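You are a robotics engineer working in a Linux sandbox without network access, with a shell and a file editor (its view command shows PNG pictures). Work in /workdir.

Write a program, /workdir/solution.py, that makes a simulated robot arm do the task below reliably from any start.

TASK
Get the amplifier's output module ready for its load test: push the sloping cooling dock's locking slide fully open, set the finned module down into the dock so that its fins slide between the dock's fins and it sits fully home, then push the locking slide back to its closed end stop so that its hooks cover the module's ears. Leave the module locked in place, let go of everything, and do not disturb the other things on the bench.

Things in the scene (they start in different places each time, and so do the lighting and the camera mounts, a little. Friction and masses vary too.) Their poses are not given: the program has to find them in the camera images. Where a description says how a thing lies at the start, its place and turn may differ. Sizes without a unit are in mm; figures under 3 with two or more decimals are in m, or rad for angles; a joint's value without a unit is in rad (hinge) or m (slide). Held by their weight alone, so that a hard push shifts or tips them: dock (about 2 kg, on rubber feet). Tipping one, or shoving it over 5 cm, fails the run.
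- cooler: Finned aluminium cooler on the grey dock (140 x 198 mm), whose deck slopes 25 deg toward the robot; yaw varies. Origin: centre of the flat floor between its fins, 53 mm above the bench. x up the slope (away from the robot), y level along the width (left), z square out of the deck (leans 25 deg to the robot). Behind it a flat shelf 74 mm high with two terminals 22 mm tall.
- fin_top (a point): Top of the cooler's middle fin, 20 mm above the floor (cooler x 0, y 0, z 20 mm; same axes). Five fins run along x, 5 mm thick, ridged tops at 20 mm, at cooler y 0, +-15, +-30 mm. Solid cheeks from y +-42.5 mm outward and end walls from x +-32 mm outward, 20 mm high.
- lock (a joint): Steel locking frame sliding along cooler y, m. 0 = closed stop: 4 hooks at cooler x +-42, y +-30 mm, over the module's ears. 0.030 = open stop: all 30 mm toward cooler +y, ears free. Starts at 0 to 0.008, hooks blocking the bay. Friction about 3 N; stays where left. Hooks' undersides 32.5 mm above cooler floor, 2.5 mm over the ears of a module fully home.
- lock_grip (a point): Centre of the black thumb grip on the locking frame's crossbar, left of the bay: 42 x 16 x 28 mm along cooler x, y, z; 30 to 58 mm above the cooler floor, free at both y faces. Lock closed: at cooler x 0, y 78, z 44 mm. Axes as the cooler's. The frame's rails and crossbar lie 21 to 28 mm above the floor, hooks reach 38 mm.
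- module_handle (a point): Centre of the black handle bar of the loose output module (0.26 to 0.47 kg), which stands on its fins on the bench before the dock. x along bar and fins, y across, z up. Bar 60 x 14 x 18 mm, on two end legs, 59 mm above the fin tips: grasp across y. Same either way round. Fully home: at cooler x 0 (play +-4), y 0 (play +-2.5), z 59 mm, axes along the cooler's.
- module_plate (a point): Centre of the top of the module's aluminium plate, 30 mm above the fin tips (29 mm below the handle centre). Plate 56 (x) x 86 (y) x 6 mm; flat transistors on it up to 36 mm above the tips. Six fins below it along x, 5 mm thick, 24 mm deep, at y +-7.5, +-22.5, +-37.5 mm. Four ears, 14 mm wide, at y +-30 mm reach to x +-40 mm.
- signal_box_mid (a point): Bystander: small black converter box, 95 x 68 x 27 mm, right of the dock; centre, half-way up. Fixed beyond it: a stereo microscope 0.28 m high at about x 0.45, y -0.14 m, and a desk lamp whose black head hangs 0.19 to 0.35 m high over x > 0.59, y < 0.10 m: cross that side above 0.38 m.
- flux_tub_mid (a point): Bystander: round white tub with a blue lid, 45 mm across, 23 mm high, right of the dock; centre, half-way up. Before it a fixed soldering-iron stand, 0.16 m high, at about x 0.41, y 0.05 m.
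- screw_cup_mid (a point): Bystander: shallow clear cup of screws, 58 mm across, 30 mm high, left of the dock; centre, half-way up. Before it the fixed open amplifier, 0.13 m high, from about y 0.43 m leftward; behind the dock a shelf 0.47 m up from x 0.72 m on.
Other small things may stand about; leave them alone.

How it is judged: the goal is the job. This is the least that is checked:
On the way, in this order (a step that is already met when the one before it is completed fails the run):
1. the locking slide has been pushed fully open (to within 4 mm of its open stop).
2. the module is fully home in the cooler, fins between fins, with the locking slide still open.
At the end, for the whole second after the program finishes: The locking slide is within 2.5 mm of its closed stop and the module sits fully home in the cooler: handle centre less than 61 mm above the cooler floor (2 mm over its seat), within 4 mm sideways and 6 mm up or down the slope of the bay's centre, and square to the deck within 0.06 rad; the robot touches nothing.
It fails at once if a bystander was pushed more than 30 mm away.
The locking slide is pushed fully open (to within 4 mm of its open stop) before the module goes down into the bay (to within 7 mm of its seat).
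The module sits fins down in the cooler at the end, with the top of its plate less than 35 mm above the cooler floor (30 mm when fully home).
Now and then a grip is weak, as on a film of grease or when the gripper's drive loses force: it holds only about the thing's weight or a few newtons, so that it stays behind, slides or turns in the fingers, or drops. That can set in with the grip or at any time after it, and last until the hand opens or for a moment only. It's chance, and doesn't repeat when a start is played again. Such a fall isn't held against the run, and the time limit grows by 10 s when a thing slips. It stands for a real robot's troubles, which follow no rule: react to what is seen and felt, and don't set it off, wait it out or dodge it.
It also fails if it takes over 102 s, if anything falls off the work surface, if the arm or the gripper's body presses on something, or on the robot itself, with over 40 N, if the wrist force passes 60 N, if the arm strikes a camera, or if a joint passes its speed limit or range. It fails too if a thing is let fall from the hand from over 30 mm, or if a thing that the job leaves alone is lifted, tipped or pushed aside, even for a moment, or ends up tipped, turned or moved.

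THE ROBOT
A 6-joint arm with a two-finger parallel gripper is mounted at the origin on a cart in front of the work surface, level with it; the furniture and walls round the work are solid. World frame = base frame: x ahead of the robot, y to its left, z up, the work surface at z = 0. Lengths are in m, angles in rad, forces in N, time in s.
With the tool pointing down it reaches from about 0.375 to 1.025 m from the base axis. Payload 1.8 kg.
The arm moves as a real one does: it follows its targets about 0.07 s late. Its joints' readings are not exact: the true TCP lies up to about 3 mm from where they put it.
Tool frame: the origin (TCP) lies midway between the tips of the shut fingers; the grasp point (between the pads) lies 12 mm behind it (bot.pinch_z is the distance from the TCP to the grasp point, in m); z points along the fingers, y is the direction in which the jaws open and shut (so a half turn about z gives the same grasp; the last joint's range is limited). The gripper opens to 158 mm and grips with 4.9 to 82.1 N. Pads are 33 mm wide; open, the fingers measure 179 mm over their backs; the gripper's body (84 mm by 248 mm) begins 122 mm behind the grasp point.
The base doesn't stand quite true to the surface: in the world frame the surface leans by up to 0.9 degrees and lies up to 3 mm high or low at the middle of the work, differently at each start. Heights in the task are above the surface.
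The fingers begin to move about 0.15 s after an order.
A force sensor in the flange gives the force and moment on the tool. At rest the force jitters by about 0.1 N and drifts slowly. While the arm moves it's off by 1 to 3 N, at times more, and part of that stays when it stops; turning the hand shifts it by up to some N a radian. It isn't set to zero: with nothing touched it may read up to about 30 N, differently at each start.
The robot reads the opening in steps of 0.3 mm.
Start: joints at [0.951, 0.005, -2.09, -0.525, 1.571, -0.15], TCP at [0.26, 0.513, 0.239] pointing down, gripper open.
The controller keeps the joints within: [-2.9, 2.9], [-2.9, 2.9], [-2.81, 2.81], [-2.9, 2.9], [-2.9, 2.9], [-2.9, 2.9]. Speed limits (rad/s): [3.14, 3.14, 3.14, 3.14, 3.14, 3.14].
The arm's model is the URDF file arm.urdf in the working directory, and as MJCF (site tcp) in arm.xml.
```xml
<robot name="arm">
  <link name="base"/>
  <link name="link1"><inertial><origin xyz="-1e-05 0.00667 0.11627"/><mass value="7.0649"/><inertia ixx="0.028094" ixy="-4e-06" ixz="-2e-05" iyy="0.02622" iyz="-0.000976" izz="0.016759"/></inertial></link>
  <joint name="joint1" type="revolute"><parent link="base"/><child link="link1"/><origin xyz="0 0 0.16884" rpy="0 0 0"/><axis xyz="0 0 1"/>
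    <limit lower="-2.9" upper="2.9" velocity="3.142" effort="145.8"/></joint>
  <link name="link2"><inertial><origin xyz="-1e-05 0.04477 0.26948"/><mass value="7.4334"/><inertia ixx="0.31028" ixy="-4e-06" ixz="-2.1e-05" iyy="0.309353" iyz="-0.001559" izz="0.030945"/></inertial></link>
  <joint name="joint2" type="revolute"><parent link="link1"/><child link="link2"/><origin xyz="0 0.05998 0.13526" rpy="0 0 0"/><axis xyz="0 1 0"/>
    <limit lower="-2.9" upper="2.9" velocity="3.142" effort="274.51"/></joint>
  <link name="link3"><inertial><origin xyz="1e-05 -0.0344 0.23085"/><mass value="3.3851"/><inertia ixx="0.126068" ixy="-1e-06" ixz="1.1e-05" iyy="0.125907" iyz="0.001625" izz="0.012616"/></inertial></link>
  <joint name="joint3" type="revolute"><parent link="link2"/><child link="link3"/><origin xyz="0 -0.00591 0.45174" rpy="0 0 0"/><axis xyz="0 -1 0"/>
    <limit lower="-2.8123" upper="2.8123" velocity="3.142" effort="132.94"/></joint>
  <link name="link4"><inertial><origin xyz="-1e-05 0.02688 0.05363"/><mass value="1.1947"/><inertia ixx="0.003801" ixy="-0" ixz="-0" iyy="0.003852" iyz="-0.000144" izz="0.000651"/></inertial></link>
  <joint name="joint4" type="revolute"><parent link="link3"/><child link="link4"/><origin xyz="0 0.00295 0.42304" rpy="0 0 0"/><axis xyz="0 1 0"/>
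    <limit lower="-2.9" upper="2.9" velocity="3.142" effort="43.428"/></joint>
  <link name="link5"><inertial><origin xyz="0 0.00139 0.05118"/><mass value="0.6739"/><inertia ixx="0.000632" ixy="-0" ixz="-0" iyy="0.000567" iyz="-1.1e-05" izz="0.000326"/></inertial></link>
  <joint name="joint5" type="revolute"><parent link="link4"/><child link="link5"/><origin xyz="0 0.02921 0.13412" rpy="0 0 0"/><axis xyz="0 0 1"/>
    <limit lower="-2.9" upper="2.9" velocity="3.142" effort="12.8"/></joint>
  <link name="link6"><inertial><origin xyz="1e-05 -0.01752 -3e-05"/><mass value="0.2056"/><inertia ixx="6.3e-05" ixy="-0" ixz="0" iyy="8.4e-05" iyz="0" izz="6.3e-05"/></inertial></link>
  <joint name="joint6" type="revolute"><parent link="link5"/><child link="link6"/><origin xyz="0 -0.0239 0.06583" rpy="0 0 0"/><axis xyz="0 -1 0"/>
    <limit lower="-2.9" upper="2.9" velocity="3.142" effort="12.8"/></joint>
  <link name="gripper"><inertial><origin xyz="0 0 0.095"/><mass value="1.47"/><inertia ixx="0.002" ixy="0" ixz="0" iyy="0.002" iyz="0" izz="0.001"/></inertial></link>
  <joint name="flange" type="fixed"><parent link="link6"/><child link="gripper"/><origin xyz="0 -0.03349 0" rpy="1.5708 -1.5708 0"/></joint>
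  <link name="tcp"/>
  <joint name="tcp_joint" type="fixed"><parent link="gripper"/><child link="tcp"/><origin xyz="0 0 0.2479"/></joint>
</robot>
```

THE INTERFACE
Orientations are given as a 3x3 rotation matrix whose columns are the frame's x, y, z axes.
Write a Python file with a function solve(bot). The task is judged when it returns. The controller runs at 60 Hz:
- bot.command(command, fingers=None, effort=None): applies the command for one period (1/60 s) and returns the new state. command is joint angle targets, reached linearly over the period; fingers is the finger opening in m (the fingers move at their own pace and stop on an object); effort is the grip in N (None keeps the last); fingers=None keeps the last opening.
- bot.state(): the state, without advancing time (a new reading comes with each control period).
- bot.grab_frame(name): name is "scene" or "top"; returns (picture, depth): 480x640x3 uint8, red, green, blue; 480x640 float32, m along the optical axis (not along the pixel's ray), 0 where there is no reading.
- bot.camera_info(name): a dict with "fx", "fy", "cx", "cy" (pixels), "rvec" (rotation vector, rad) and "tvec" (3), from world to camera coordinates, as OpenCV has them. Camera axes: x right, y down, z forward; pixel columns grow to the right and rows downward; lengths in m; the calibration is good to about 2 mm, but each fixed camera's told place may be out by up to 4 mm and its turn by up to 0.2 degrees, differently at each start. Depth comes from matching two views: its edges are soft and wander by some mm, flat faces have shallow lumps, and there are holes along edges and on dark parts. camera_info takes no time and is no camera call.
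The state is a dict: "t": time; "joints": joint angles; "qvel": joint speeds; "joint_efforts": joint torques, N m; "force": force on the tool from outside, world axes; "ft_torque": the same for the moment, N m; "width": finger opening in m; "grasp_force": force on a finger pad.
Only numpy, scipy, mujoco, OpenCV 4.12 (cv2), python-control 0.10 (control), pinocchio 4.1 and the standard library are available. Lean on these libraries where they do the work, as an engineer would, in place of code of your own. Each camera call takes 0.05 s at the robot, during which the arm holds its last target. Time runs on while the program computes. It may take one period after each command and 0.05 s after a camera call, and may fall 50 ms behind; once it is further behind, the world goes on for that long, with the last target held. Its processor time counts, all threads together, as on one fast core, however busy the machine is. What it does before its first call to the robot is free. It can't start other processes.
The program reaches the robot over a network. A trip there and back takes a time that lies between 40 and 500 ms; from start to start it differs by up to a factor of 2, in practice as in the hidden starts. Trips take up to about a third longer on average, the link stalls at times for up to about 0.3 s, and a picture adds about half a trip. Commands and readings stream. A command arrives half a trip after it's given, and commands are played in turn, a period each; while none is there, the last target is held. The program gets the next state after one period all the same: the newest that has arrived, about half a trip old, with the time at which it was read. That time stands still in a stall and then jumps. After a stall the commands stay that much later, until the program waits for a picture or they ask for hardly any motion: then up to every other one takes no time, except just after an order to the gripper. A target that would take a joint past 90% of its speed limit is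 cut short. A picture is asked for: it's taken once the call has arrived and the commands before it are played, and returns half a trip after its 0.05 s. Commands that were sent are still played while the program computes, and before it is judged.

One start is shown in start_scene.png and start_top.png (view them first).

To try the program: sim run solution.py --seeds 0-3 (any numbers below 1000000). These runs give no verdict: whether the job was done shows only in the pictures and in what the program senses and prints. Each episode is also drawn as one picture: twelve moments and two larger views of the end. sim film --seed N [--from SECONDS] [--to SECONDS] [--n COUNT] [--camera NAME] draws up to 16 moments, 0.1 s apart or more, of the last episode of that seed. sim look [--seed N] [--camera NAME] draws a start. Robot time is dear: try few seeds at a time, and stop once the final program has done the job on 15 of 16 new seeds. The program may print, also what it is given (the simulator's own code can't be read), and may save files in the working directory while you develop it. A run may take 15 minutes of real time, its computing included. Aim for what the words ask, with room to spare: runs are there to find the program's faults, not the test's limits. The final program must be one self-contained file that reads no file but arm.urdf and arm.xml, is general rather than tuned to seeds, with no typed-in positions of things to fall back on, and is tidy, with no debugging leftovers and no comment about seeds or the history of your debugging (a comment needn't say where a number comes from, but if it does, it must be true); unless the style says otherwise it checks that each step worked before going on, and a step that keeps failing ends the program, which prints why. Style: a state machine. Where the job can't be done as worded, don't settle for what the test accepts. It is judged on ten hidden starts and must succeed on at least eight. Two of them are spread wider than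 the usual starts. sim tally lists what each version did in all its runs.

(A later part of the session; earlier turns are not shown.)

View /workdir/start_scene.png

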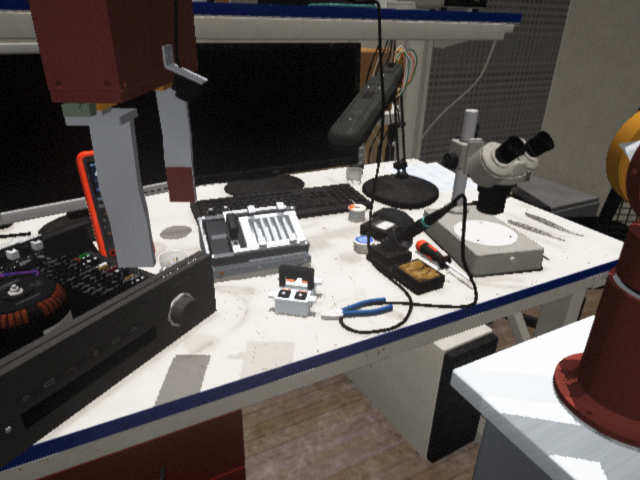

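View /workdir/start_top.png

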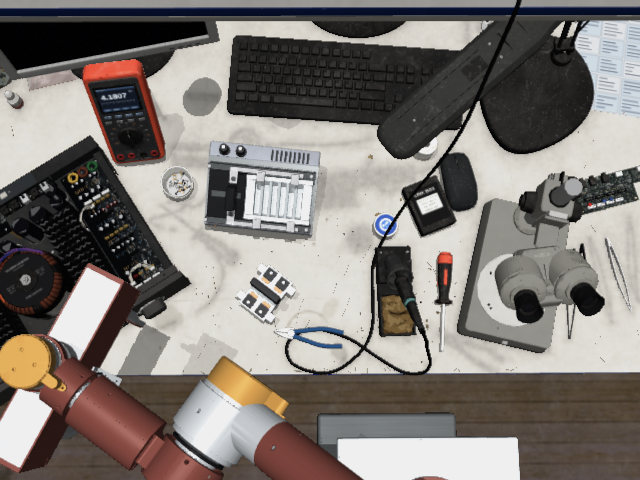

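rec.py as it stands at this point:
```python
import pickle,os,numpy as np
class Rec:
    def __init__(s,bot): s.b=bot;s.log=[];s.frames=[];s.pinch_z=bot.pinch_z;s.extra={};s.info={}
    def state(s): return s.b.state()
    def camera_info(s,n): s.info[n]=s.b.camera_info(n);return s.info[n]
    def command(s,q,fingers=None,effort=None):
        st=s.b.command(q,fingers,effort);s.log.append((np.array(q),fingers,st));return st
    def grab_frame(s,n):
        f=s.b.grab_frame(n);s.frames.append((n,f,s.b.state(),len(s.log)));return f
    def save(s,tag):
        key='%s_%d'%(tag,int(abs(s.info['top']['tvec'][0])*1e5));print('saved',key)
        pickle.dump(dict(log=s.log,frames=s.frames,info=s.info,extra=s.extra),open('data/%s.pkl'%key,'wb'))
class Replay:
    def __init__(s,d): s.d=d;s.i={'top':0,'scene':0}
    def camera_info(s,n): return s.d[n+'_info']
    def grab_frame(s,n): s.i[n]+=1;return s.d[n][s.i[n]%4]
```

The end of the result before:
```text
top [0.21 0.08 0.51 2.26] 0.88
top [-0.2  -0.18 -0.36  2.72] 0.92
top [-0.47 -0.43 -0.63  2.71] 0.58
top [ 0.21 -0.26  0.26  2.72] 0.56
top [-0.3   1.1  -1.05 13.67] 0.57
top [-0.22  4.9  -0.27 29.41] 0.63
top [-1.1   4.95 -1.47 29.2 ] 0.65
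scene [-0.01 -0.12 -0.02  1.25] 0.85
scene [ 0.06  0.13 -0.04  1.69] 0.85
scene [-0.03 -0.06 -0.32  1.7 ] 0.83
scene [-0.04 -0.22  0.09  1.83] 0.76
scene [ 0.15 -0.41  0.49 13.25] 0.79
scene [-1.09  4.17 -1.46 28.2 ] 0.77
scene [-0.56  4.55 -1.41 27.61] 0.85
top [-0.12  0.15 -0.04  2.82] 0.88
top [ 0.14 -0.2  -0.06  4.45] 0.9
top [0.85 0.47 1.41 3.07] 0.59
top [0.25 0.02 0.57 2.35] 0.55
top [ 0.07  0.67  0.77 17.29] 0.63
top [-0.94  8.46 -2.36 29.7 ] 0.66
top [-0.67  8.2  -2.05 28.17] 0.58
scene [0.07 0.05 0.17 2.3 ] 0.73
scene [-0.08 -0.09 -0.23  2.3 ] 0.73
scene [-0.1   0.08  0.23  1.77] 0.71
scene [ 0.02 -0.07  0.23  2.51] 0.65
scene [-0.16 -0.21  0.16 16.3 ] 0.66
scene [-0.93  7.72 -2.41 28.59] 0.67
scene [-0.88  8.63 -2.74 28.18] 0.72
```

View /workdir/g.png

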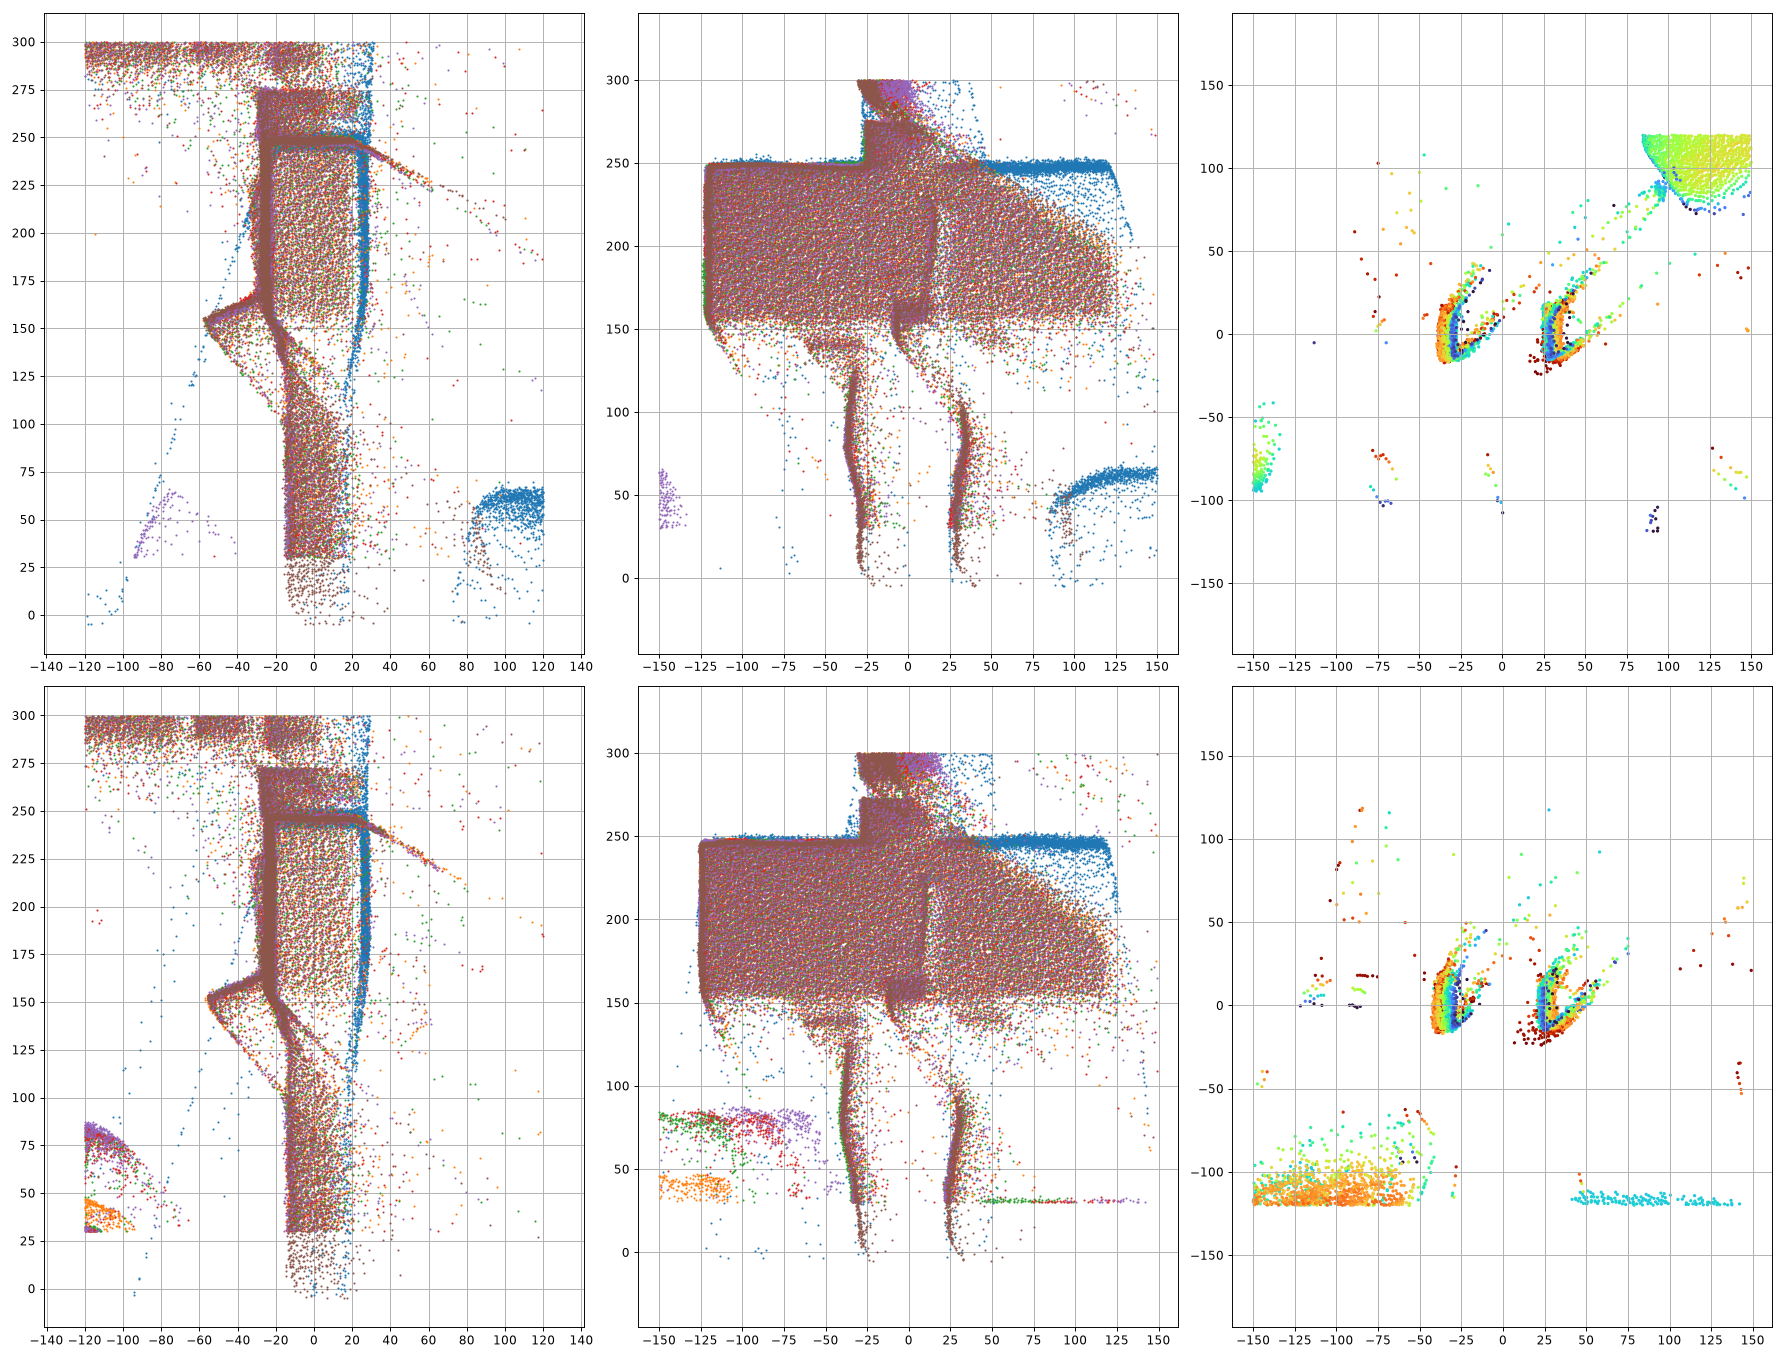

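```bash
cd /workdir; cat > solution.py <<'E'
"""Dock the amplifier's output module: open the slide, seat the module, close the slide.

Poses come from fitting box models to the two depth pictures. They are kept in a work frame
whose z = 0 is the bench. The arm is tied to that frame by looking at the gripper and by
touching the slide's open stop. The job itself is the state machine in class Job.
"""
from collections import deque
from enum import Enum, auto
from itertools import product

import cv2
import mujoco
import numpy as np
from numpy.linalg import inv, norm
from scipy import ndimage
from scipy.spatial import cKDTree
from scipy.spatial.transform import Rotation

MM = 1e-3
DT = 1 / 60


# ---------------------------------------------------------------- frames and shapes

def pose(xyz=(0, 0, 0), rotvec=(0, 0, 0)):
    frame = np.eye(4)
    frame[:3, :3] = cv2.Rodrigues(np.asarray(rotvec, float))[0]
    frame[:3, 3] = xyz
    return frame


def shift(x=0.0, y=0.0, z=0.0):
    return pose((x, y, z))


def turn(x=0.0, y=0.0, z=0.0):
    return pose(rotvec=(x, y, z))


def placed(frame, position):
    """The frame's orientation at another position."""
    frame = frame.copy()
    frame[:3, 3] = position
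    return frame


def apply(frame, points):
    return points @ frame[:3, :3].T + frame[:3, 3]


def rotvec_between(a, b):
    return Rotation.from_matrix(b[:3, :3] @ a[:3, :3].T).as_rotvec()


def blend(a, b, share):
    position = a[:3, 3] + share * (b[:3, 3] - a[:3, 3])
    return placed(turn(*share * rotvec_between(a, b)) @ a, position)


def lean(frame):
    """Angle between the frame's z axis and its parent's."""
    return np.arccos(np.clip(frame[2, 2], -1, 1))


def boxes(*rows):
    """A solid made of boxes, from rows of (x0, x1, y0, y1, z0, z1) in mm."""
    return np.array(rows, float).reshape(-1, 3, 2) * MM


def corners(solid):
    return solid[:, np.arange(3), list(product((0, 1), repeat=3))]


def surface(solid, spacing):
    """Points spread over the faces of a solid's boxes."""
    points = []
    for box in solid:
        axes = [np.linspace(low, high, int((high - low) / spacing) + 2) for low, high in box]
        grid = np.stack(np.meshgrid(*axes), -1).reshape(-1, 3)
        points.append(grid[np.isclose(grid[..., None], box).any((1, 2))])
    return np.concatenate(points)


# The dock frame lies on the bench under the cooler's origin; the module frame is at its fin tips.
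COOLER_IN_DOCK = pose((0, 0, 53 * MM), (0, -np.radians(25), 0))
HOUSING = boxes((-55, 86, -66, 131, 0, 26), (0, 86, -66, 131, 0, 50), (40, 86, -66, 131, 0, 74),
                (65, 79, 67, 81, 74, 96), (65, 79, 97, 111, 74, 96))
COOLER = boxes((-54, 54, -61, 125, -30, 0), (-54, 54, -61, -42.5, 0, 20), (-54, 54, 42.5, 57, 0, 20),
               (-54, 54, 57, 125, 0, 17), (32, 54, -61, 125, 0, 19), (-54, -32, -61, 125, 0, 19),
               *[(-32, 32, y - 2.5, y + 2.5, 0, 20) for y in (-30, -15, 0, 15, 30)])
SLIDE = boxes((-21, 21, 70, 86, 28, 58), (-53, 53, 71, 85, 21, 28),
              (46, 53, -48, 80, 21, 28), (-53, -46, -48, 80, 21, 28),
              *[(x - 9, x + 9, y - 7, y + 7, 28, 38) for x in (-43, 43) for y in (-30, 30)])
MODULE = boxes((-30, 30, -7, 7, 50, 68), (-30, -20, -7, 7, 30, 50), (20, 30, -7, 7, 30, 50),
               (-28, 28, -43, 43, 24, 30), (-40, 40, 23, 37, 24, 30), (-40, 40, -37, -23, 24, 30),
               *[(x - 10, x + 10, y - 10, y + 10, 30, 35) for x in (-14, 14) for y in (-29, 29)],
               *[(-28, 28, y - 2.5, y + 2.5, 0, 24) for y in (-37.5, -22.5, -7.5, 7.5, 22.5, 37.5)])
# In the tool frame: the gripper's body as the cameras see it, and the room that it needs.
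BODY = boxes((-26, 26, -123, 123, -248, -155), (-27, 27, -27, 27, -280, -248))
BODY_HULL = surface(boxes((-42, 42, -124, 124, -248, -134), (-65, 0, -25, 25, -170, -120)), 20 * MM)

DOWN = turn(x=np.pi)        # the tool pointing along a frame's -z, jaws along its y
STROKE = 30 * MM
GRIP_Y, GRIP_THICKNESS = 78 * MM, 16 * MM
HANDLE_Z, HANDLE_THICKNESS = 59 * MM, 14 * MM


def dock_parts(dock, lock):
    cooler = dock @ COOLER_IN_DOCK
    return [(dock, HOUSING), (cooler, COOLER), (cooler @ shift(y=lock), SLIDE)]


def hand_parts(tool, width):
    half = width / 2 / MM
    finger = boxes((-16, 16, half, half + 8, -50, 0), (-16, 16, half + 5, half + 15, -155, -50))
    return [(tool, BODY), (tool, finger), (tool @ turn(z=np.pi), finger)]


# ---------------------------------------------------------------- seeing

def hit_distance(origins, inverse_rays, box):
    """Distance along each ray to a box, inf for a miss. Arrays are (3, rows, columns)."""
    a = (box[:, 0, None, None] - origins) * inverse_rays
    b = (box[:, 1, None, None] - origins) * inverse_rays
    near, far = np.minimum(a, b).max(0), np.maximum(a, b).min(0)
    return np.where(near < far, near, np.inf)


class Camera:
    """A fixed depth camera that can also draw what it would see of a box model."""

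    BLUR = 1.6              # pixels; the softness of the depth picture

    def __init__(self, bot, name):
        self.bot, self.name = bot, name
        info = bot.camera_info(name)
        self.focal = np.array([info["fx"], info["fy"]])
        self.centre = np.array([info["cx"], info["cy"]])
        self.view = pose(info["tvec"], info["rvec"])
        v, u = np.mgrid[:480, :640]
        self.rays = np.dstack([(np.dstack([u, v]) - self.centre) / self.focal, np.ones(u.shape)])
        self.depth = None

    def shoot(self, count=1):
        frames = np.array([self.bot.grab_frame(self.name)[1] for _ in range(count)])
        self.depth = frames.sum(0) / np.maximum((frames > 0).sum(0), 1).astype(np.float32)

    def points(self, max_step=np.inf):
        """The picture as points, without those on depth steps (m per pixel) above max_step."""
        filled = cv2.medianBlur(self.depth, 3)
        steps = cv2.morphologyEx(filled, cv2.MORPH_GRADIENT, np.ones((3, 3), np.uint8)) / 2
        seen = (self.depth > 0) & (steps < max_step)
        return apply(inv(self.view), self.rays[seen] * self.depth[seen, None])

    def level(self):
        """Move this camera's frame onto the bench. Returns the bench's pose in the world."""
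        points = self.points()[::5]
        points = points[(np.abs(points - (0.55, 0.25, 0)) < (0.25, 0.3, 0.02)).all(1)]
        design = np.c_[points[:, :2], np.ones(len(points))]
        keep = np.ones(len(points), bool)
        for band in (10, 6, 4, 3, 3):
            plane = np.linalg.lstsq(design[keep], points[keep, 2], rcond=None)[0]
            keep = np.abs(design @ plane - points[:, 2]) < band * MM
        bench = pose((0, 0, plane[2]), (plane[1], -plane[0], 0))
        self.view = self.view @ bench
        return bench

    def pixels(self, frame, solid):
        points = apply(self.view @ frame, corners(solid))
        return points[..., :2] / points[..., 2:] * self.focal + self.centre

    def render(self, parts, window, behind):
        depth = behind.copy()
        start = (window[1].start, window[0].start)
        for frame, solid in parts:
            eye = inv(self.view @ frame)
            inverse_rays = (1 / np.moveaxis(self.rays[window] @ eye[:3, :3].T, 2, 0)).copy()
            uv = self.pixels(frame, solid) - start
            lows, highs = (np.maximum(edge, 0).astype(int) for edge in (uv.min(1), uv.max(1) + 1))
            for box, low, high in zip(solid, lows, highs):
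                rows, columns = slice(low[1], high[1]), slice(low[0], high[0])
                hits = hit_distance(eye[:3, 3, None, None], inverse_rays[:, rows, columns], box)
                depth[rows, columns] = np.minimum(depth[rows, columns], hits)
        return depth

    def comparer(self, parts, others):
        """A function from trial parts to their depth errors (mm) around the outline of `parts`."""
        uv = np.concatenate([self.pixels(*part).reshape(-1, 2) for part in parts])
        low = np.clip(uv.min(0) - 10, 0, (638, 478)).astype(int)
        high = np.clip(uv.max(0) + 10, low + 2, (640, 480)).astype(int)
        window = np.s_[low[1]:high[1], low[0]:high[0]]
        up = self.view[:3, 2]
        bench = up @ self.view[:3, 3] / np.minimum(self.rays[window] @ up, -0.05)
        behind = self.render(others, window, bench)
        outline = (self.render(parts, window, behind) < behind).astype(np.uint8)
        used = (cv2.dilate(outline, np.ones((5, 5), np.uint8)) > 0) & (self.depth[window] > 0)
        seen = self.depth[window][used]

        def compare(trial):
            drawn = cv2.GaussianBlur(self.render(trial, window, behind), (0, 0), self.BLUR)
            return (seen - drawn[used]) / MM
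        return compare


def fit(cameras, model, size, others=(), rounds=4):
    """Fit model(x) -> parts to the pictures, from x = 0; a unit of x moves it by about 1 mm.

    Returns x and the share of the model's pixels that agree with the pictures.
    """
    x = np.zeros(size)
    for _ in range(rounds):
        comparers = [camera.comparer(model(x), others) for camera in cameras]

        def errors(trial):
            parts = model(trial)
            return np.concatenate([compare(parts) for compare in comparers])

        slopes = np.stack([(errors(x + s) - errors(x - s)) / 3 for s in 1.5 * np.eye(size)], 1)
        trust = 1 / (1 + (np.abs(slopes).max(1, initial=0) / 5) ** 2)   # depth edges wander
        before = x
        for _ in range(3):
            misfit = errors(x)
            weighted = slopes.T * trust / (1 + (misfit / 5) ** 2)
            x = x - np.linalg.solve(weighted @ slopes + 0.1 * np.eye(size), weighted @ misfit)
        if np.abs(x - before).max() < 0.3:
            break
    misfit = errors(x)
    return x, np.sum(np.abs(misfit) < 10) / max(len(misfit), 1)


def nudge(x=0.0, y=0.0, z=0.0, roll=0.0, pitch=0.0, yaw=0.0):
    """A small motion in the units of fit(): mm, and 0.02 rad."""
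    return pose(np.array([x, y, z]) * MM, np.array([roll, pitch, yaw]) * 0.02)


def fit_dock(cameras, dock, lock, others=()):
    def unpack(x):
        return dock @ nudge(x[0], x[1], yaw=x[2] / 2), lock + x[3] * MM
    x, match = fit(cameras, lambda x: dock_parts(*unpack(x)), 4, others)
    return *unpack(x), match


def fit_module(cameras, module, freedoms, others, rounds=4):
    """Fit the module's pose; `freedoms` names the arguments of nudge() that may change."""
    middle = shift(z=35 * MM)

    def unpack(x):
        return module @ middle @ nudge(**dict(zip(freedoms, x))) @ inv(middle)
    x, match = fit(cameras, lambda x: [(unpack(x), MODULE)], len(freedoms), others, rounds)
    return unpack(x), match


UPRIGHT = ("x", "y", "yaw")
ANY_WAY = ("x", "y", "z", "roll", "pitch", "yaw")

# Height maps cover the part of the bench that the arm works over.
CELL = 4 * MM
MAP_CORNER, MAP_SIZE = np.array([0.1, -0.2]), (175, 225)


def map_cells(points):
    cells = np.round((points[:, :2] - MAP_CORNER) / CELL).astype(int)
    return tuple(np.clip(cells, 0, np.subtract(MAP_SIZE, 1)).T)


def height_map(points, ceiling):
    points = points[points[:, 2] < ceiling]
    heights = np.zeros(MAP_SIZE, np.float32)
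    np.maximum.at(heights, map_cells(points), points[:, 2].astype(np.float32))
    return heights


def model_map(parts):
    return height_map(np.concatenate([apply(frame, surface(solid, 0.6 * CELL))
                                      for frame, solid in parts]), np.inf)


def search(heights, parts_at, radius, yaws):
    """The place and yaw on the bench where the model parts_at(frame) best matches a height map."""
    n = int(radius / CELL)
    shape = model_map(parts_at(shift(*(MAP_CORNER + n * CELL))))[:2 * n + 1, :2 * n + 1]
    best_cost, best = np.inf, None
    for yaw in yaws:
        turned = cv2.warpAffine(shape, cv2.getRotationMatrix2D((n, n), np.degrees(yaw), 1), shape.shape)
        mask = cv2.dilate((turned > 10 * MM).astype(np.float32), np.ones((5, 5), np.uint8))
        costs = cv2.matchTemplate(heights, turned, cv2.TM_SQDIFF, mask=mask) / mask.sum()
        cost, _, (column, row), _ = cv2.minMaxLoc(costs)
        if cost < best_cost:
            place = MAP_CORNER + (np.array([row, column]) + n) * CELL
            best_cost, best = cost, pose((*place, 0), (0, 0, yaw))
    return best


def register(points, count):
    """The best few poses of the module on a point cloud, by closest points from 60 turns."""
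    skin = surface(MODULE, 4 * MM)
    tree = cKDTree(skin)
    points = points[::len(points) // 200 + 1]
    centre = points.mean(0)
    turns = Rotation.create_group("I").as_matrix()
    centres = np.tile((0, 0, 30 * MM), (len(turns), 1))
    for _ in range(14):
        gaps, nearest = tree.query((points - centre) @ turns + centres[:, None])
        centres = skin[nearest].mean(1)
        u, _, vt = np.linalg.svd((points - centre).T @ (skin[nearest] - centres[:, None]))
        u[..., 2] *= np.linalg.det(u @ vt)[:, None]
        turns = u @ vt
    found = []
    for i in np.argsort(np.minimum(gaps, 10 * MM).mean(1)):
        frame = shift(*(centre - turns[i] @ centres[i]))
        frame[:3, :3] = turns[i]
        if all(min(frame[:3, 2] @ old[:3, 2], abs(frame[:3, 0] @ old[:3, 0])) < 0.95 for old in found):
            found.append(frame)
    return found[:count]


# ---------------------------------------------------------------- moving

class Arm:
    """Straight-line tool motion and force readings, in the work frame."""

    def __init__(self, bot):
        self.bot = bot
        self.model = mujoco.MjModel.from_xml_path("arm.xml")
        self.data = mujoco.MjData(self.model)
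        self.state = bot.state()
        self.joints = np.array(self.state["joints"])    # the last command
        self.work = np.eye(4)                           # the work frame as the joint readings have it
        self.recent = deque([self.state], maxlen=6)
        self.zero = np.zeros(3)

    def forward(self, joints):
        self.data.qpos[:] = joints
        mujoco.mj_kinematics(self.model, self.data)
        frame = shift(*self.data.site_xpos[0])
        frame[:3, :3] = self.data.site_xmat[0].reshape(3, 3)
        return inv(self.work) @ frame

    def inverse(self, goal, joints):
        """Joint angles for a tool pose, starting from `joints`; None if there are none in range."""
        jacobian = np.zeros((6, 6))
        for _ in range(25):
            now = self.forward(joints)
            error = np.array([goal[:3, 3] - now[:3, 3], rotvec_between(now, goal)]) @ self.work[:3, :3].T
            if np.abs(error).max() < 2e-5:
                return joints if (np.abs(joints) < self.model.jnt_range[:, 1] - 0.03).all() else None
            mujoco.mj_comPos(self.model, self.data)
            mujoco.mj_jacSite(self.model, self.data, jacobian[:3], jacobian[3:], 0)
            step = np.linalg.lstsq(jacobian, error.ravel(), rcond=1e-3)[0]
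            joints = joints + step / max(1, np.abs(step).max() / 0.3)
        return None

    def link_origins(self, joints):
        self.forward(joints)
        return apply(inv(self.work), self.data.xpos[1:])

    @property
    def target(self):
        return self.forward(self.joints)

    @property
    def tool(self):
        return self.forward(self.state["joints"])

    @property
    def width(self):
        return self.state["width"]

    @property
    def force(self):
        """Smoothed force on the tool since tare()."""
        return np.mean([state["force"] for state in self.recent], 0) @ self.work[:3, :3] - self.zero

    def tare(self):
        self.zero = self.zero + self.force

    def step(self, goal=None, fingers=None, effort=None):
        if goal is not None:
            joints = self.inverse(goal, self.joints)
            if joints is None:
                raise GiveUp("a pose is out of the arm's reach")
            self.joints = joints
        self.state = self.bot.command(self.joints, fingers, effort)
        self.recent.append(self.state)

    def wait(self, seconds, until=None):
        for _ in range(round(seconds / DT)):
            self.step()
            if until and until():
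                return

    def settle(self):
        self.wait(0.2)
        self.wait(1.0, lambda: norm(self.tool[:3, 3] - self.target[:3, 3]) < 0.8 * MM)
        self.wait(0.1)

    def set_fingers(self, width, effort=20):
        """Open or close, and wait until the fingers have come to rest."""
        self.step(fingers=width, effort=effort)
        self.wait(0.6)
        self.wait(2.0, lambda: self.state["t"] > self.recent[0]["t"] + 3 * DT
                  and abs(self.width - self.recent[0]["width"]) < 0.2 * MM)

    def move(self, goal, speed=0.18, stop=None):
        """A minimum-jerk move at a mean speed. True if stop() cut it short."""
        start = self.target
        seconds = max(norm(goal[:3, 3] - start[:3, 3]) / speed, norm(rotvec_between(start, goal)) / 0.9, 0.4)
        for s in np.linspace(0, 1, round(seconds / DT) + 1)[1:]:
            self.step(blend(start, goal, s ** 3 * (10 - 15 * s + 6 * s * s)))
            if stop and stop():
                return True
        return False

    def creep(self, goal, speed, stop):
        """A steady move that pauses while no readings arrive. True if stop() cut it short."""
        start = self.target
        count = round(norm(goal[:3, 3] - start[:3, 3]) / speed / DT) + 1
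        for s in np.linspace(0, 1, count + 1)[1:]:
            self.step(blend(start, goal, s))
            if self.state["t"] == self.recent[-4]["t"]:
                self.wait(0.5, lambda: self.state["t"] > self.recent[-2]["t"])
            if stop():
                return True
        return False


class Planner:
    """Chooses straight-line routes that keep the gripper's body and the wrist off the clutter."""

    def __init__(self, arm, heights):
        self.arm = arm
        self.heights = cv2.dilate(heights, cv2.getStructuringElement(cv2.MORPH_ELLIPSE, (11, 11)))

    def trace(self, joints, goals):
        """The joint angles at the end of a route, or None if it is blocked or out of reach."""
        for goal in goals:
            start = self.arm.forward(joints)
            count = int(norm(goal[:3, 3] - start[:3, 3]) / 0.03 + norm(rotvec_between(start, goal)) / 0.2) + 1
            for share in np.linspace(0, 1, count + 1)[1:]:
                tool = blend(start, goal, share)
                joints = self.arm.inverse(tool, joints)
                if joints is None or (np.abs(joints) > self.arm.model.jnt_range[:, 1] - 0.08).any():
                    return None
                wrist = self.arm.link_origins(joints)[3:6] - (0, 0, 0.06)
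                hull = np.vstack([apply(tool, BODY_HULL), wrist])
                if (hull[:, 2] < self.heights[map_cells(hull)] + 10 * MM).any():
                    return None
        return joints

    def route(self, joints, leave, arrive):
        """Waypoints through `leave` and then `arrive`, turning on the way or at either end."""
        a, b = leave[-1], arrive[0]
        for via in ([], [placed(a, b[:3, 3])], [placed(b, a[:3, 3])]):
            end = self.trace(joints, leave + via + arrive)
            if end is not None:
                return leave + via + arrive, end
        return None, None


# ---------------------------------------------------------------- the job

class GiveUp(Exception):
    """The job can't be finished; the message says why."""


class State(Enum):
    SURVEY = auto()
    FIND_HAND = auto()
    OPEN_SLIDE = auto()
    PICK = auto()
    CARRY = auto()
    INSERT = auto()
    SET_DOWN = auto()
    FIND_MODULE = auto()
    CHECK_SEAT = auto()
    CLOSE_SLIDE = auto()
    DONE = auto()


MAX_VISITS = 4
TRAVEL_HEIGHT = 0.15        # of the fingertips over the bench
CARRY_HEIGHT = 0.125        # of the module's fin tips over the bench
ABOVE_BAY = 80 * MM         # of the fin tips over the cooler floor, at the end of the carry
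HOVER = 44 * MM             # the same, for the last look
HANDLE_OPENING = 40 * MM
HOLD_EFFORT = 50
SLIDE_FRICTION = 3.0
BUMP = 12.0                 # N; a force this large in free motion means a collision


def handle_grasp(tilt):
    """The tool in the module frame, gripping the handle with a tilt about the jaws' axis."""
    return shift(z=HANDLE_Z + 6 * MM * abs(np.sin(tilt))) @ turn(y=tilt) @ shift(z=-15 * MM) @ DOWN


class Job:
    """Each state is a method of the same name that checks its result and returns the next state."""

    def __init__(self, bot):
        self.arm = Arm(bot)
        self.top, self.scene = self.cameras = Camera(bot, "top"), Camera(bot, "scene")
        self.lookout = self.arm.target      # the start pose leaves both cameras a clear view
        self.planner = None
        self.clutter = None                 # height map of everything but the dock and the module
        self.dock = self.lock = None
        self.module = None                  # its last known pose when out of the hand
        self.parking = None                 # where it stood at first
        self.grasp = None                   # the tool in the module frame
        self.slide_open = False

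    def run(self):
        visits = dict.fromkeys(State, 0)
        state = State.SURVEY
        while state is not State.DONE:
            visits[state] += 1
            if visits[state] > MAX_VISITS:
                raise GiveUp(f"{state.name} was tried {MAX_VISITS} times")
            self.report(state.name)
            state = getattr(self, state.name.lower())()

    # ---- helpers

    def report(self, text):
        print(f"{self.arm.state['t']:5.1f} s  {text}")

    @property
    def cooler(self):
        return self.dock @ COOLER_IN_DOCK

    def hand(self):
        return hand_parts(self.arm.tool, self.arm.width)

    def at_grip(self, y, z):
        return self.cooler @ shift(y=GRIP_Y + y, z=z) @ DOWN

    def bumped(self):
        return norm(self.arm.force) > BUMP

    def dropped(self):
        return self.arm.width < HANDLE_THICKNESS - 4 * MM

    def raised(self, tool):
        """The tool drawn back along its own axis to the travel height."""
        return tool @ shift(z=min(0, (TRAVEL_HEIGHT - tool[2, 3]) / tool[2, 2]))

    def travel(self, goal):
        waypoints, _ = self.planner.route(self.arm.joints, [self.raised(self.arm.target)], [goal])
        if waypoints is None:
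            raise GiveUp("there is no clear route for the gripper")
        self.follow(waypoints)

    def follow(self, waypoints, stop=None):
        for goal in waypoints:
            if not np.allclose(goal, self.arm.target, atol=0.2 * MM) and self.arm.move(goal, stop=stop):
                return True
        return False

    def look_at_dock(self, cameras, lock, others=()):
        """Refit the dock and the slide to the last pictures, expecting the slide near `lock`."""
        dock, lock, match = fit_dock(cameras, self.dock, lock, [*self.hand(), *others])
        if match < 0.4:
            raise GiveUp("the dock is no longer where it was seen")
        self.dock, self.lock = dock, lock

    def module_is_home(self):
        seat = inv(self.cooler) @ self.module
        x, y, z = seat[:3, 3]
        self.report(f"module at {x / MM:.1f}, {y / MM:.1f}, {z / MM:.1f} mm from its seat, "
                    f"leaning {lean(seat):.2f} rad")
        return abs(x) < 7 * MM and abs(y) < 6 * MM and z < 3.5 * MM and lean(seat) < 0.1

    def push_slide(self, end, opening, others=()):
        """Straddle the thumb grip and push it with one pad to the stop at `end`.

        Returns the tool's position at the stop, or None if it met none there.
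        """
        arm = self.arm
        way = 1 if end > 0 else -1
        touch = end + way * (opening - GRIP_THICKNESS) / 2
        low, high = 42 * MM, 75 * MM
        arm.step(fingers=opening, effort=40)
        self.travel(self.at_grip(self.lock, high))
        arm.settle()
        arm.tare()
        stop = None
        if not arm.move(self.at_grip(self.lock, low), 0.035, self.bumped):
            def resistance():
                return -way * arm.force @ self.cooler[:3, 1]
            felt = []

            def jammed():
                felt.append(resistance())
                return felt[-1] > 8
            arm.wait(0.3)
            if not arm.creep(self.at_grip(touch - way * 5 * MM, low), 0.016, jammed):
                # The dock slips at about twice the slide's friction, so stop just above that friction.
                limit = max(np.median(felt[-30:]), SLIDE_FRICTION) + 1.5
                if arm.creep(self.at_grip(touch + way * 7 * MM, low), 0.004, lambda: resistance() > limit):
                    stop = arm.tool[:3, 3]
                    self.report(f"stop met at {limit:.1f} N")
        y = apply(inv(self.cooler), arm.tool[:3, 3])[1] - GRIP_Y - way * 4 * MM
        arm.move(self.at_grip(y, low), 0.03)
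        arm.move(self.at_grip(y, 110 * MM), 0.09)
        arm.settle()
        self.scene.shoot(2)
        reached = np.clip(y + way * 4 * MM - (touch - end), 0, STROKE)
        self.look_at_dock([self.scene], reached, others)
        self.report(f"slide seen at {self.lock / MM:.1f} mm")
        return stop if abs(self.lock - end) < 3.5 * MM else None

    def carry_route(self, joints, module, grasp, goals):
        """Lift the held module clear and take it through the module poses `goals`."""
        if norm((inv(self.cooler) @ module)[:3, 3]) < 35 * MM:
            lifted = shift(*self.cooler[:3, 2] * (ABOVE_BAY - (inv(self.cooler) @ module)[2, 3])) @ module
        else:
            lifted = shift(z=max(CARRY_HEIGHT - module[2, 3], 30 * MM)) @ module
        return self.planner.route(joints, [lifted @ grasp], [goal @ grasp for goal in goals])

    def bay_route(self, joints, module, grasp):
        return self.carry_route(joints, module, grasp, [self.cooler @ shift(z=z) for z in (ABOVE_BAY, HOVER, 0)])

    # ---- states

    def survey(self):
        """Find the bench, the dock and the module, and map the clutter."""
        for camera in self.cameras:
            camera.shoot(2)
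        benches = [camera.level() for camera in self.cameras]
        low = height_map(self.top.points(), 0.16)
        dock = search(low, lambda frame: dock_parts(frame, 4 * MM), 0.17, np.radians(np.arange(-48, 49, 4)))
        docks = [fit_dock([camera], dock, 4 * MM)[0] for camera in self.cameras]

        # The cameras' told places are a little out: shift each so that they agree on the dock.
        middle = np.mean([seen[:3, 3] for seen in docks], 0)
        for camera, seen in zip(self.cameras, docks):
            camera.view = camera.view @ shift(*(seen[:3, 3] - middle))
        self.arm.work = blend(*benches, 0.5)
        self.lookout = self.arm.target
        self.dock, self.lock, match = fit_dock(self.cameras, placed(docks[0], middle), 4 * MM)
        if match < 0.6:
            raise GiveUp("the dock was not found")

        dock = dock_parts(self.dock, self.lock)
        module = search(low, lambda frame: [(frame, MODULE)], 0.068, np.radians(np.arange(-90, 90, 7.5)))
        self.module, match = fit_module(self.cameras, module, UPRIGHT, dock)
        if match < 0.55:
            raise GiveUp("the module was not found")
        self.parking = self.module

        points = self.top.points(12 * MM)
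        links = np.vstack([self.arm.link_origins(self.arm.joints), self.arm.tool[:3, 3]])
        spine = np.concatenate([np.linspace(a, b, 6) for a, b in zip(links, links[1:])])
        tall = points[:, 2] > 0.17
        tall[tall] = cKDTree(spine).query(points[tall])[0] < 0.16
        heights = height_map(points[~tall], 0.45)
        self.planner = Planner(self.arm, heights)
        known = ndimage.binary_dilation(model_map([*dock, (self.module, MODULE)]) > 0, iterations=3)
        self.clutter = np.where(known, 0, heights)
        return State.FIND_HAND

    def find_hand(self):
        """Show the gripper to the cameras near the dock and correct the arm's frame."""
        arm = self.arm
        arm.step(fingers=HANDLE_OPENING, effort=40)
        self.travel(self.at_grip(self.lock, 160 * MM))
        arm.move(self.at_grip(self.lock, 80 * MM), 0.1)
        arm.settle()
        for camera in self.cameras:
            camera.shoot()
        tool = arm.tool
        x, match = fit(self.cameras, lambda x: hand_parts(nudge(*x) @ tool, arm.width), 3,
                       dock_parts(self.dock, self.lock), rounds=3)
        self.report(f"gripper seen {x.round(1)} mm from where the joints put it")
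        if match < 0.25 or norm(x) > 15:
            return State.FIND_HAND
        arm.work = arm.work @ nudge(*-x)
        return State.OPEN_SLIDE

    def open_slide(self):
        """Push the slide to its open stop, which also tells where the fins are across the bay."""
        opening = 36 * MM
        stop = self.push_slide(STROKE, opening)
        if stop is None:
            return State.OPEN_SLIDE
        error = apply(inv(self.cooler), stop)[1] - (GRIP_Y + STROKE + (opening - GRIP_THICKNESS) / 2)
        self.report(f"open stop felt {error / MM:.1f} mm from where it was seen")
        if abs(error) > 4 * MM:
            return State.OPEN_SLIDE
        self.arm.work = self.arm.work @ shift(*self.cooler[:3, 1] * error)
        self.lock = STROKE
        return State.PICK

    def pick(self):
        """Grip the handle, in a way that leaves clear routes to it and on into the bay."""
        arm = self.arm
        ways_round = sorted((self.module, self.module @ turn(z=np.pi)),
                            key=lambda module: -module[:3, 0] @ self.cooler[:3, 0])
        for tilt, module in product(np.radians([0, 12, -12, 24, -24, 35, -35]), ways_round):
            grasp = handle_grasp(tilt)
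            tool = module @ grasp
            near = shift(*module[:3, 2] * 35 * MM) @ tool
            above = shift(z=max(TRAVEL_HEIGHT - near[2, 3], 0)) @ near
            waypoints, joints = self.planner.route(arm.joints, [self.raised(arm.target)], [above, near, tool])
            if waypoints and self.bay_route(joints, module, grasp)[0]:
                break
        else:
            raise GiveUp("the module can't be reached where it lies")
        self.module, self.grasp = module, grasp
        arm.step(fingers=HANDLE_OPENING, effort=20)
        self.follow(waypoints[:-1])
        arm.settle()
        arm.tare()
        if not arm.move(tool, 0.035, self.bumped):
            arm.settle()
            arm.set_fingers(0, HOLD_EFFORT)
            if abs(arm.width - HANDLE_THICKNESS) < 3 * MM:
                return State.CARRY
        self.report("the fingers did not close on the handle")
        return State.FIND_MODULE

    def carry(self):
        """Take the module to just over the bay."""
        waypoints, _ = self.bay_route(self.arm.joints, self.module, self.grasp)
        if waypoints is None:
            return State.FIND_MODULE
        if self.follow(waypoints[:-1], self.dropped):
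            self.report("the module slipped out of the hand")
            return State.FIND_MODULE
        return State.INSERT

    def insert(self):
        """See how the module sits in the fingers, then lower it until it meets the cooler floor."""
        arm = self.arm
        arm.settle()
        self.scene.shoot()
        if self.dropped():
            self.report("the module slipped out of the hand")
            return State.FIND_MODULE
        tool = arm.tool
        others = [*dock_parts(self.dock, self.lock), *self.hand()]
        expected = tool @ inv(self.grasp)
        module, match = fit_module([self.scene], expected, ("x", "z", "pitch"), others)
        if match < 0.7:
            pivot = shift(z=HANDLE_Z)
            swung = [fit_module([self.scene], expected @ pivot @ turn(y=angle) @ inv(pivot),
                                ("x", "z", "pitch"), others) for angle in (0.2, 0.4)]
            module, match = max([(module, match), *swung], key=lambda found: found[1])
        slip = inv(expected) @ module
        self.report(f"in the fingers: {slip[0, 3] / MM:.1f} mm along, {slip[2, 3] / MM:.1f} mm up, "
                    f"turned {slip[0, 2]:.2f} rad (match {match:.2f})")
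        if lean(slip) < 0.06:
            module, match = fit_module([self.scene], expected, ("x", "z"), others, rounds=2)
        self.grasp = inv(module) @ tool
        if match < 0.45 or lean(slip) > 0.2:
            return State.SET_DOWN

        def at_height(z):
            return self.cooler @ shift(z=z) @ self.grasp

        def pressed():
            return self.dropped() or arm.force @ self.cooler[:3, 2] > 8
        arm.tare()
        _ = (arm.move(at_height(28 * MM), 0.025, pressed)
             or arm.creep(at_height(7 * MM), 0.016, pressed)
             or arm.creep(at_height(-8 * MM), 0.008, pressed))
        height = (inv(self.cooler) @ arm.tool @ inv(self.grasp))[2, 3]
        self.report(f"lowered to {height / MM:.1f} mm over the seat, force {(arm.force @ self.cooler[:3, :3]).round(1)} N")
        if height > 6 * MM and not self.dropped():
            arm.move(at_height(HOVER), 0.04, self.dropped)
            return State.INSERT
        arm.move(arm.tool)
        return State.CHECK_SEAT

    def set_down(self):
        """Put a module that has turned in the fingers back on the bench, to grip it afresh."""
        arm = self.arm
        for spot in (self.parking, self.parking @ turn(z=np.pi)):
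            goals = [shift(z=z) @ spot for z in (CARRY_HEIGHT, 25 * MM, 0)]
            waypoints, _ = self.carry_route(arm.joints, arm.target @ inv(self.grasp), self.grasp, goals)
            if waypoints:
                break
        else:
            raise GiveUp("there is no clear route to set the module down")
        if not self.follow(waypoints[:-1], self.dropped):
            arm.settle()
            arm.tare()
            arm.creep(shift(z=-10 * MM) @ waypoints[-1], 0.015, lambda: self.dropped() or arm.force[2] > 6)
            arm.move(arm.tool)
        return State.FIND_MODULE

    def find_module(self):
        """Let go, clear the view, and find the module however it lies."""
        arm = self.arm
        arm.set_fingers(HANDLE_OPENING)
        self.travel(self.lookout)
        for camera in self.cameras:
            camera.shoot(2)
        self.look_at_dock(self.cameras, self.lock)
        dock = dock_parts(self.dock, self.lock)
        ground = cv2.dilate(np.maximum(self.clutter, model_map(dock)), np.ones((3, 3), np.uint8))
        fresh = ndimage.binary_opening(height_map(self.top.points(), 0.17) > ground + 10 * MM, np.ones((3, 3)))
        labels, count = ndimage.label(fresh)
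        if count == 0:
            raise GiveUp("the module is not in sight")
        blob = ndimage.binary_dilation(labels == 1 + np.argmax(np.bincount(labels[fresh])[1:]), iterations=6)
        points = np.vstack([camera.points(10 * MM) for camera in self.cameras])
        cells = map_cells(points)
        points = points[blob[cells] & (points[:, 2] > ground[cells] + 6 * MM) & (points[:, 2] < 0.17)]
        fits = [fit_module(self.cameras, guess, ANY_WAY, dock) for guess in register(points, 4)]
        self.module, match = max(fits, key=lambda found: found[1])
        self.report(f"module found leaning {lean(self.module):.2f} rad (match {match:.2f})")
        if match < 0.55:
            return State.FIND_MODULE
        if self.module_is_home():
            return State.CLOSE_SLIDE
        if self.lock < STROKE - 4 * MM:
            return State.OPEN_SLIDE
        return State.PICK

    def check_seat(self):
        """Let go and see whether the module is home."""
        arm = self.arm
        arm.set_fingers(30 * MM)
        arm.move(shift(*self.cooler[:3, 2] * 65 * MM) @ arm.target, 0.07)
        arm.settle()
        self.scene.shoot(2)
        self.look_at_dock([self.scene], self.lock, [(self.cooler, MODULE)])
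        others = [*dock_parts(self.dock, self.lock), *self.hand()]
        self.module, match = fit_module([self.scene], self.cooler, ANY_WAY, others)
        return State.CLOSE_SLIDE if self.module_is_home() and match > 0.6 else State.FIND_MODULE

    def close_slide(self):
        """Push the slide to its closed stop; the hooks only pass over a module that is home."""
        opening = 28 * MM
        stop = self.push_slide(0, opening, [(self.module, MODULE)])
        if stop is not None:
            gap = apply(inv(self.cooler), stop)[1] - (GRIP_Y - (opening - GRIP_THICKNESS) / 2)
            self.report(f"closed stop felt {gap / MM:.1f} mm from where it should be")
            if abs(gap) < 2.5 * MM:
                return State.DONE
        return State.FIND_MODULE


def solve(bot):
    cv2.setNumThreads(1)
    job = Job(bot)
    try:
        job.run()
        job.report("done: the module is home and locked")
    except GiveUp as reason:
        job.report(f"giving up: {reason}")
E
cat > dev.py <<'E'
import sys;sys.path.insert(0,'/workdir')
import solution as S,traceback
from rec import Rec
def solve(bot):
    bot=Rec(bot);bot.extra['ev']=[]
    old=S.Job.report
    def rep(self,t):
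        old(self,t);bot.job=self
        bot.extra['ev'].append((t,len(bot.log),len(bot.frames),dict(dock=self.dock,lock=self.lock,module=self.module,grasp=self.grasp,work=self.arm.work,views=[c.view for c in self.cameras])))
    S.Job.report=rep
    try:S.solve(bot)
    except Exception:print(traceback.format_exc())
    bot.save('d')
E
sim run dev.py --seeds 0-1 --film
```

```text
seed 0: ran (39.83 s, 1.62 s of it while the program computed)
  peaks (forces smoothed over 0.04 s; joint_speed as a share of its limit): {'wrist_N': 24.83, 'joint_speed': 0.67}
  printed:
      0.0 s  SURVEY
      0.0 s  FIND_HAND
      5.6 s  gripper seen [ 2.  -2.5  1.2] mm from where the joints put it
      5.6 s  OPEN_SLIDE
     12.8 s  stop met at 4.7 N
     14.3 s  slide seen at 27.9 mm
     14.3 s  open stop felt -0.1 mm from where it was seen
     14.3 s  PICK
     18.9 s  CARRY
     21.5 s  INSERT
     22.3 s  in the fingers: -1.6 mm along, 1.7 mm up, turned 0.01 rad (match 0.79)
     25.5 s  lowered to 2.3 mm over the seat, force [-1.2 -0.8  8.7] N
     25.9 s  CHECK_SEAT
     28.8 s  module at -2.6, -1.7, 1.4 mm from its seat, leaning 0.01 rad
     28.8 s  CLOSE_SLIDE
     35.8 s  stop met at 5.2 N
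     37.7 s  slide seen at -2.0 mm
     37.7 s  closed stop felt -0.3 mm from where it should be
     37.7 s  done: the module is home and locked
    saved d_23354
seed 1: ran (40.76 s, 1.82 s of it while the program computed)
  peaks (forces smoothed over 0.04 s; joint_speed as a share of its limit): {'wrist_N': 22.25, 'joint_speed': 0.59}
  printed:
      0.0 s  SURVEY
      0.0 s  FIND_HAND
      5.8 s  gripper seen [ 1.2  0.8 -0.6] mm from where the joints put it
      5.8 s  OPEN_SLIDE
     12.9 s  stop met at 4.5 N
     14.4 s  slide seen at 28.5 mm
     14.4 s  open stop felt -0.6 mm from where it was seen
     14.4 s  PICK
     19.5 s  CARRY
     22.3 s  INSERT
     23.3 s  in the fingers: 2.6 mm along, 1.4 mm up, turned -0.01 rad (match 0.78)
     26.7 s  lowered to 1.7 mm over the seat, force [-1.7 -0.5  8.8] N
     27.1 s  CHECK_SEAT
     29.2 s  module at -4.1, -1.7, 0.9 mm from its seat, leaning 0.02 rad
     29.2 s  CLOSE_SLIDE
     36.5 s  stop met at 4.9 N
     38.6 s  slide seen at -1.9 mm
     38.6 s  closed stop felt 0.2 mm from where it should be
     38.6 s  done: the module is home and locked
    saved d_22429
seed 0 drawn, picture: /workdir/pics/film_8_0.png
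seed 1 drawn, picture: /workdir/pics/film_8_1.png
2 run
```

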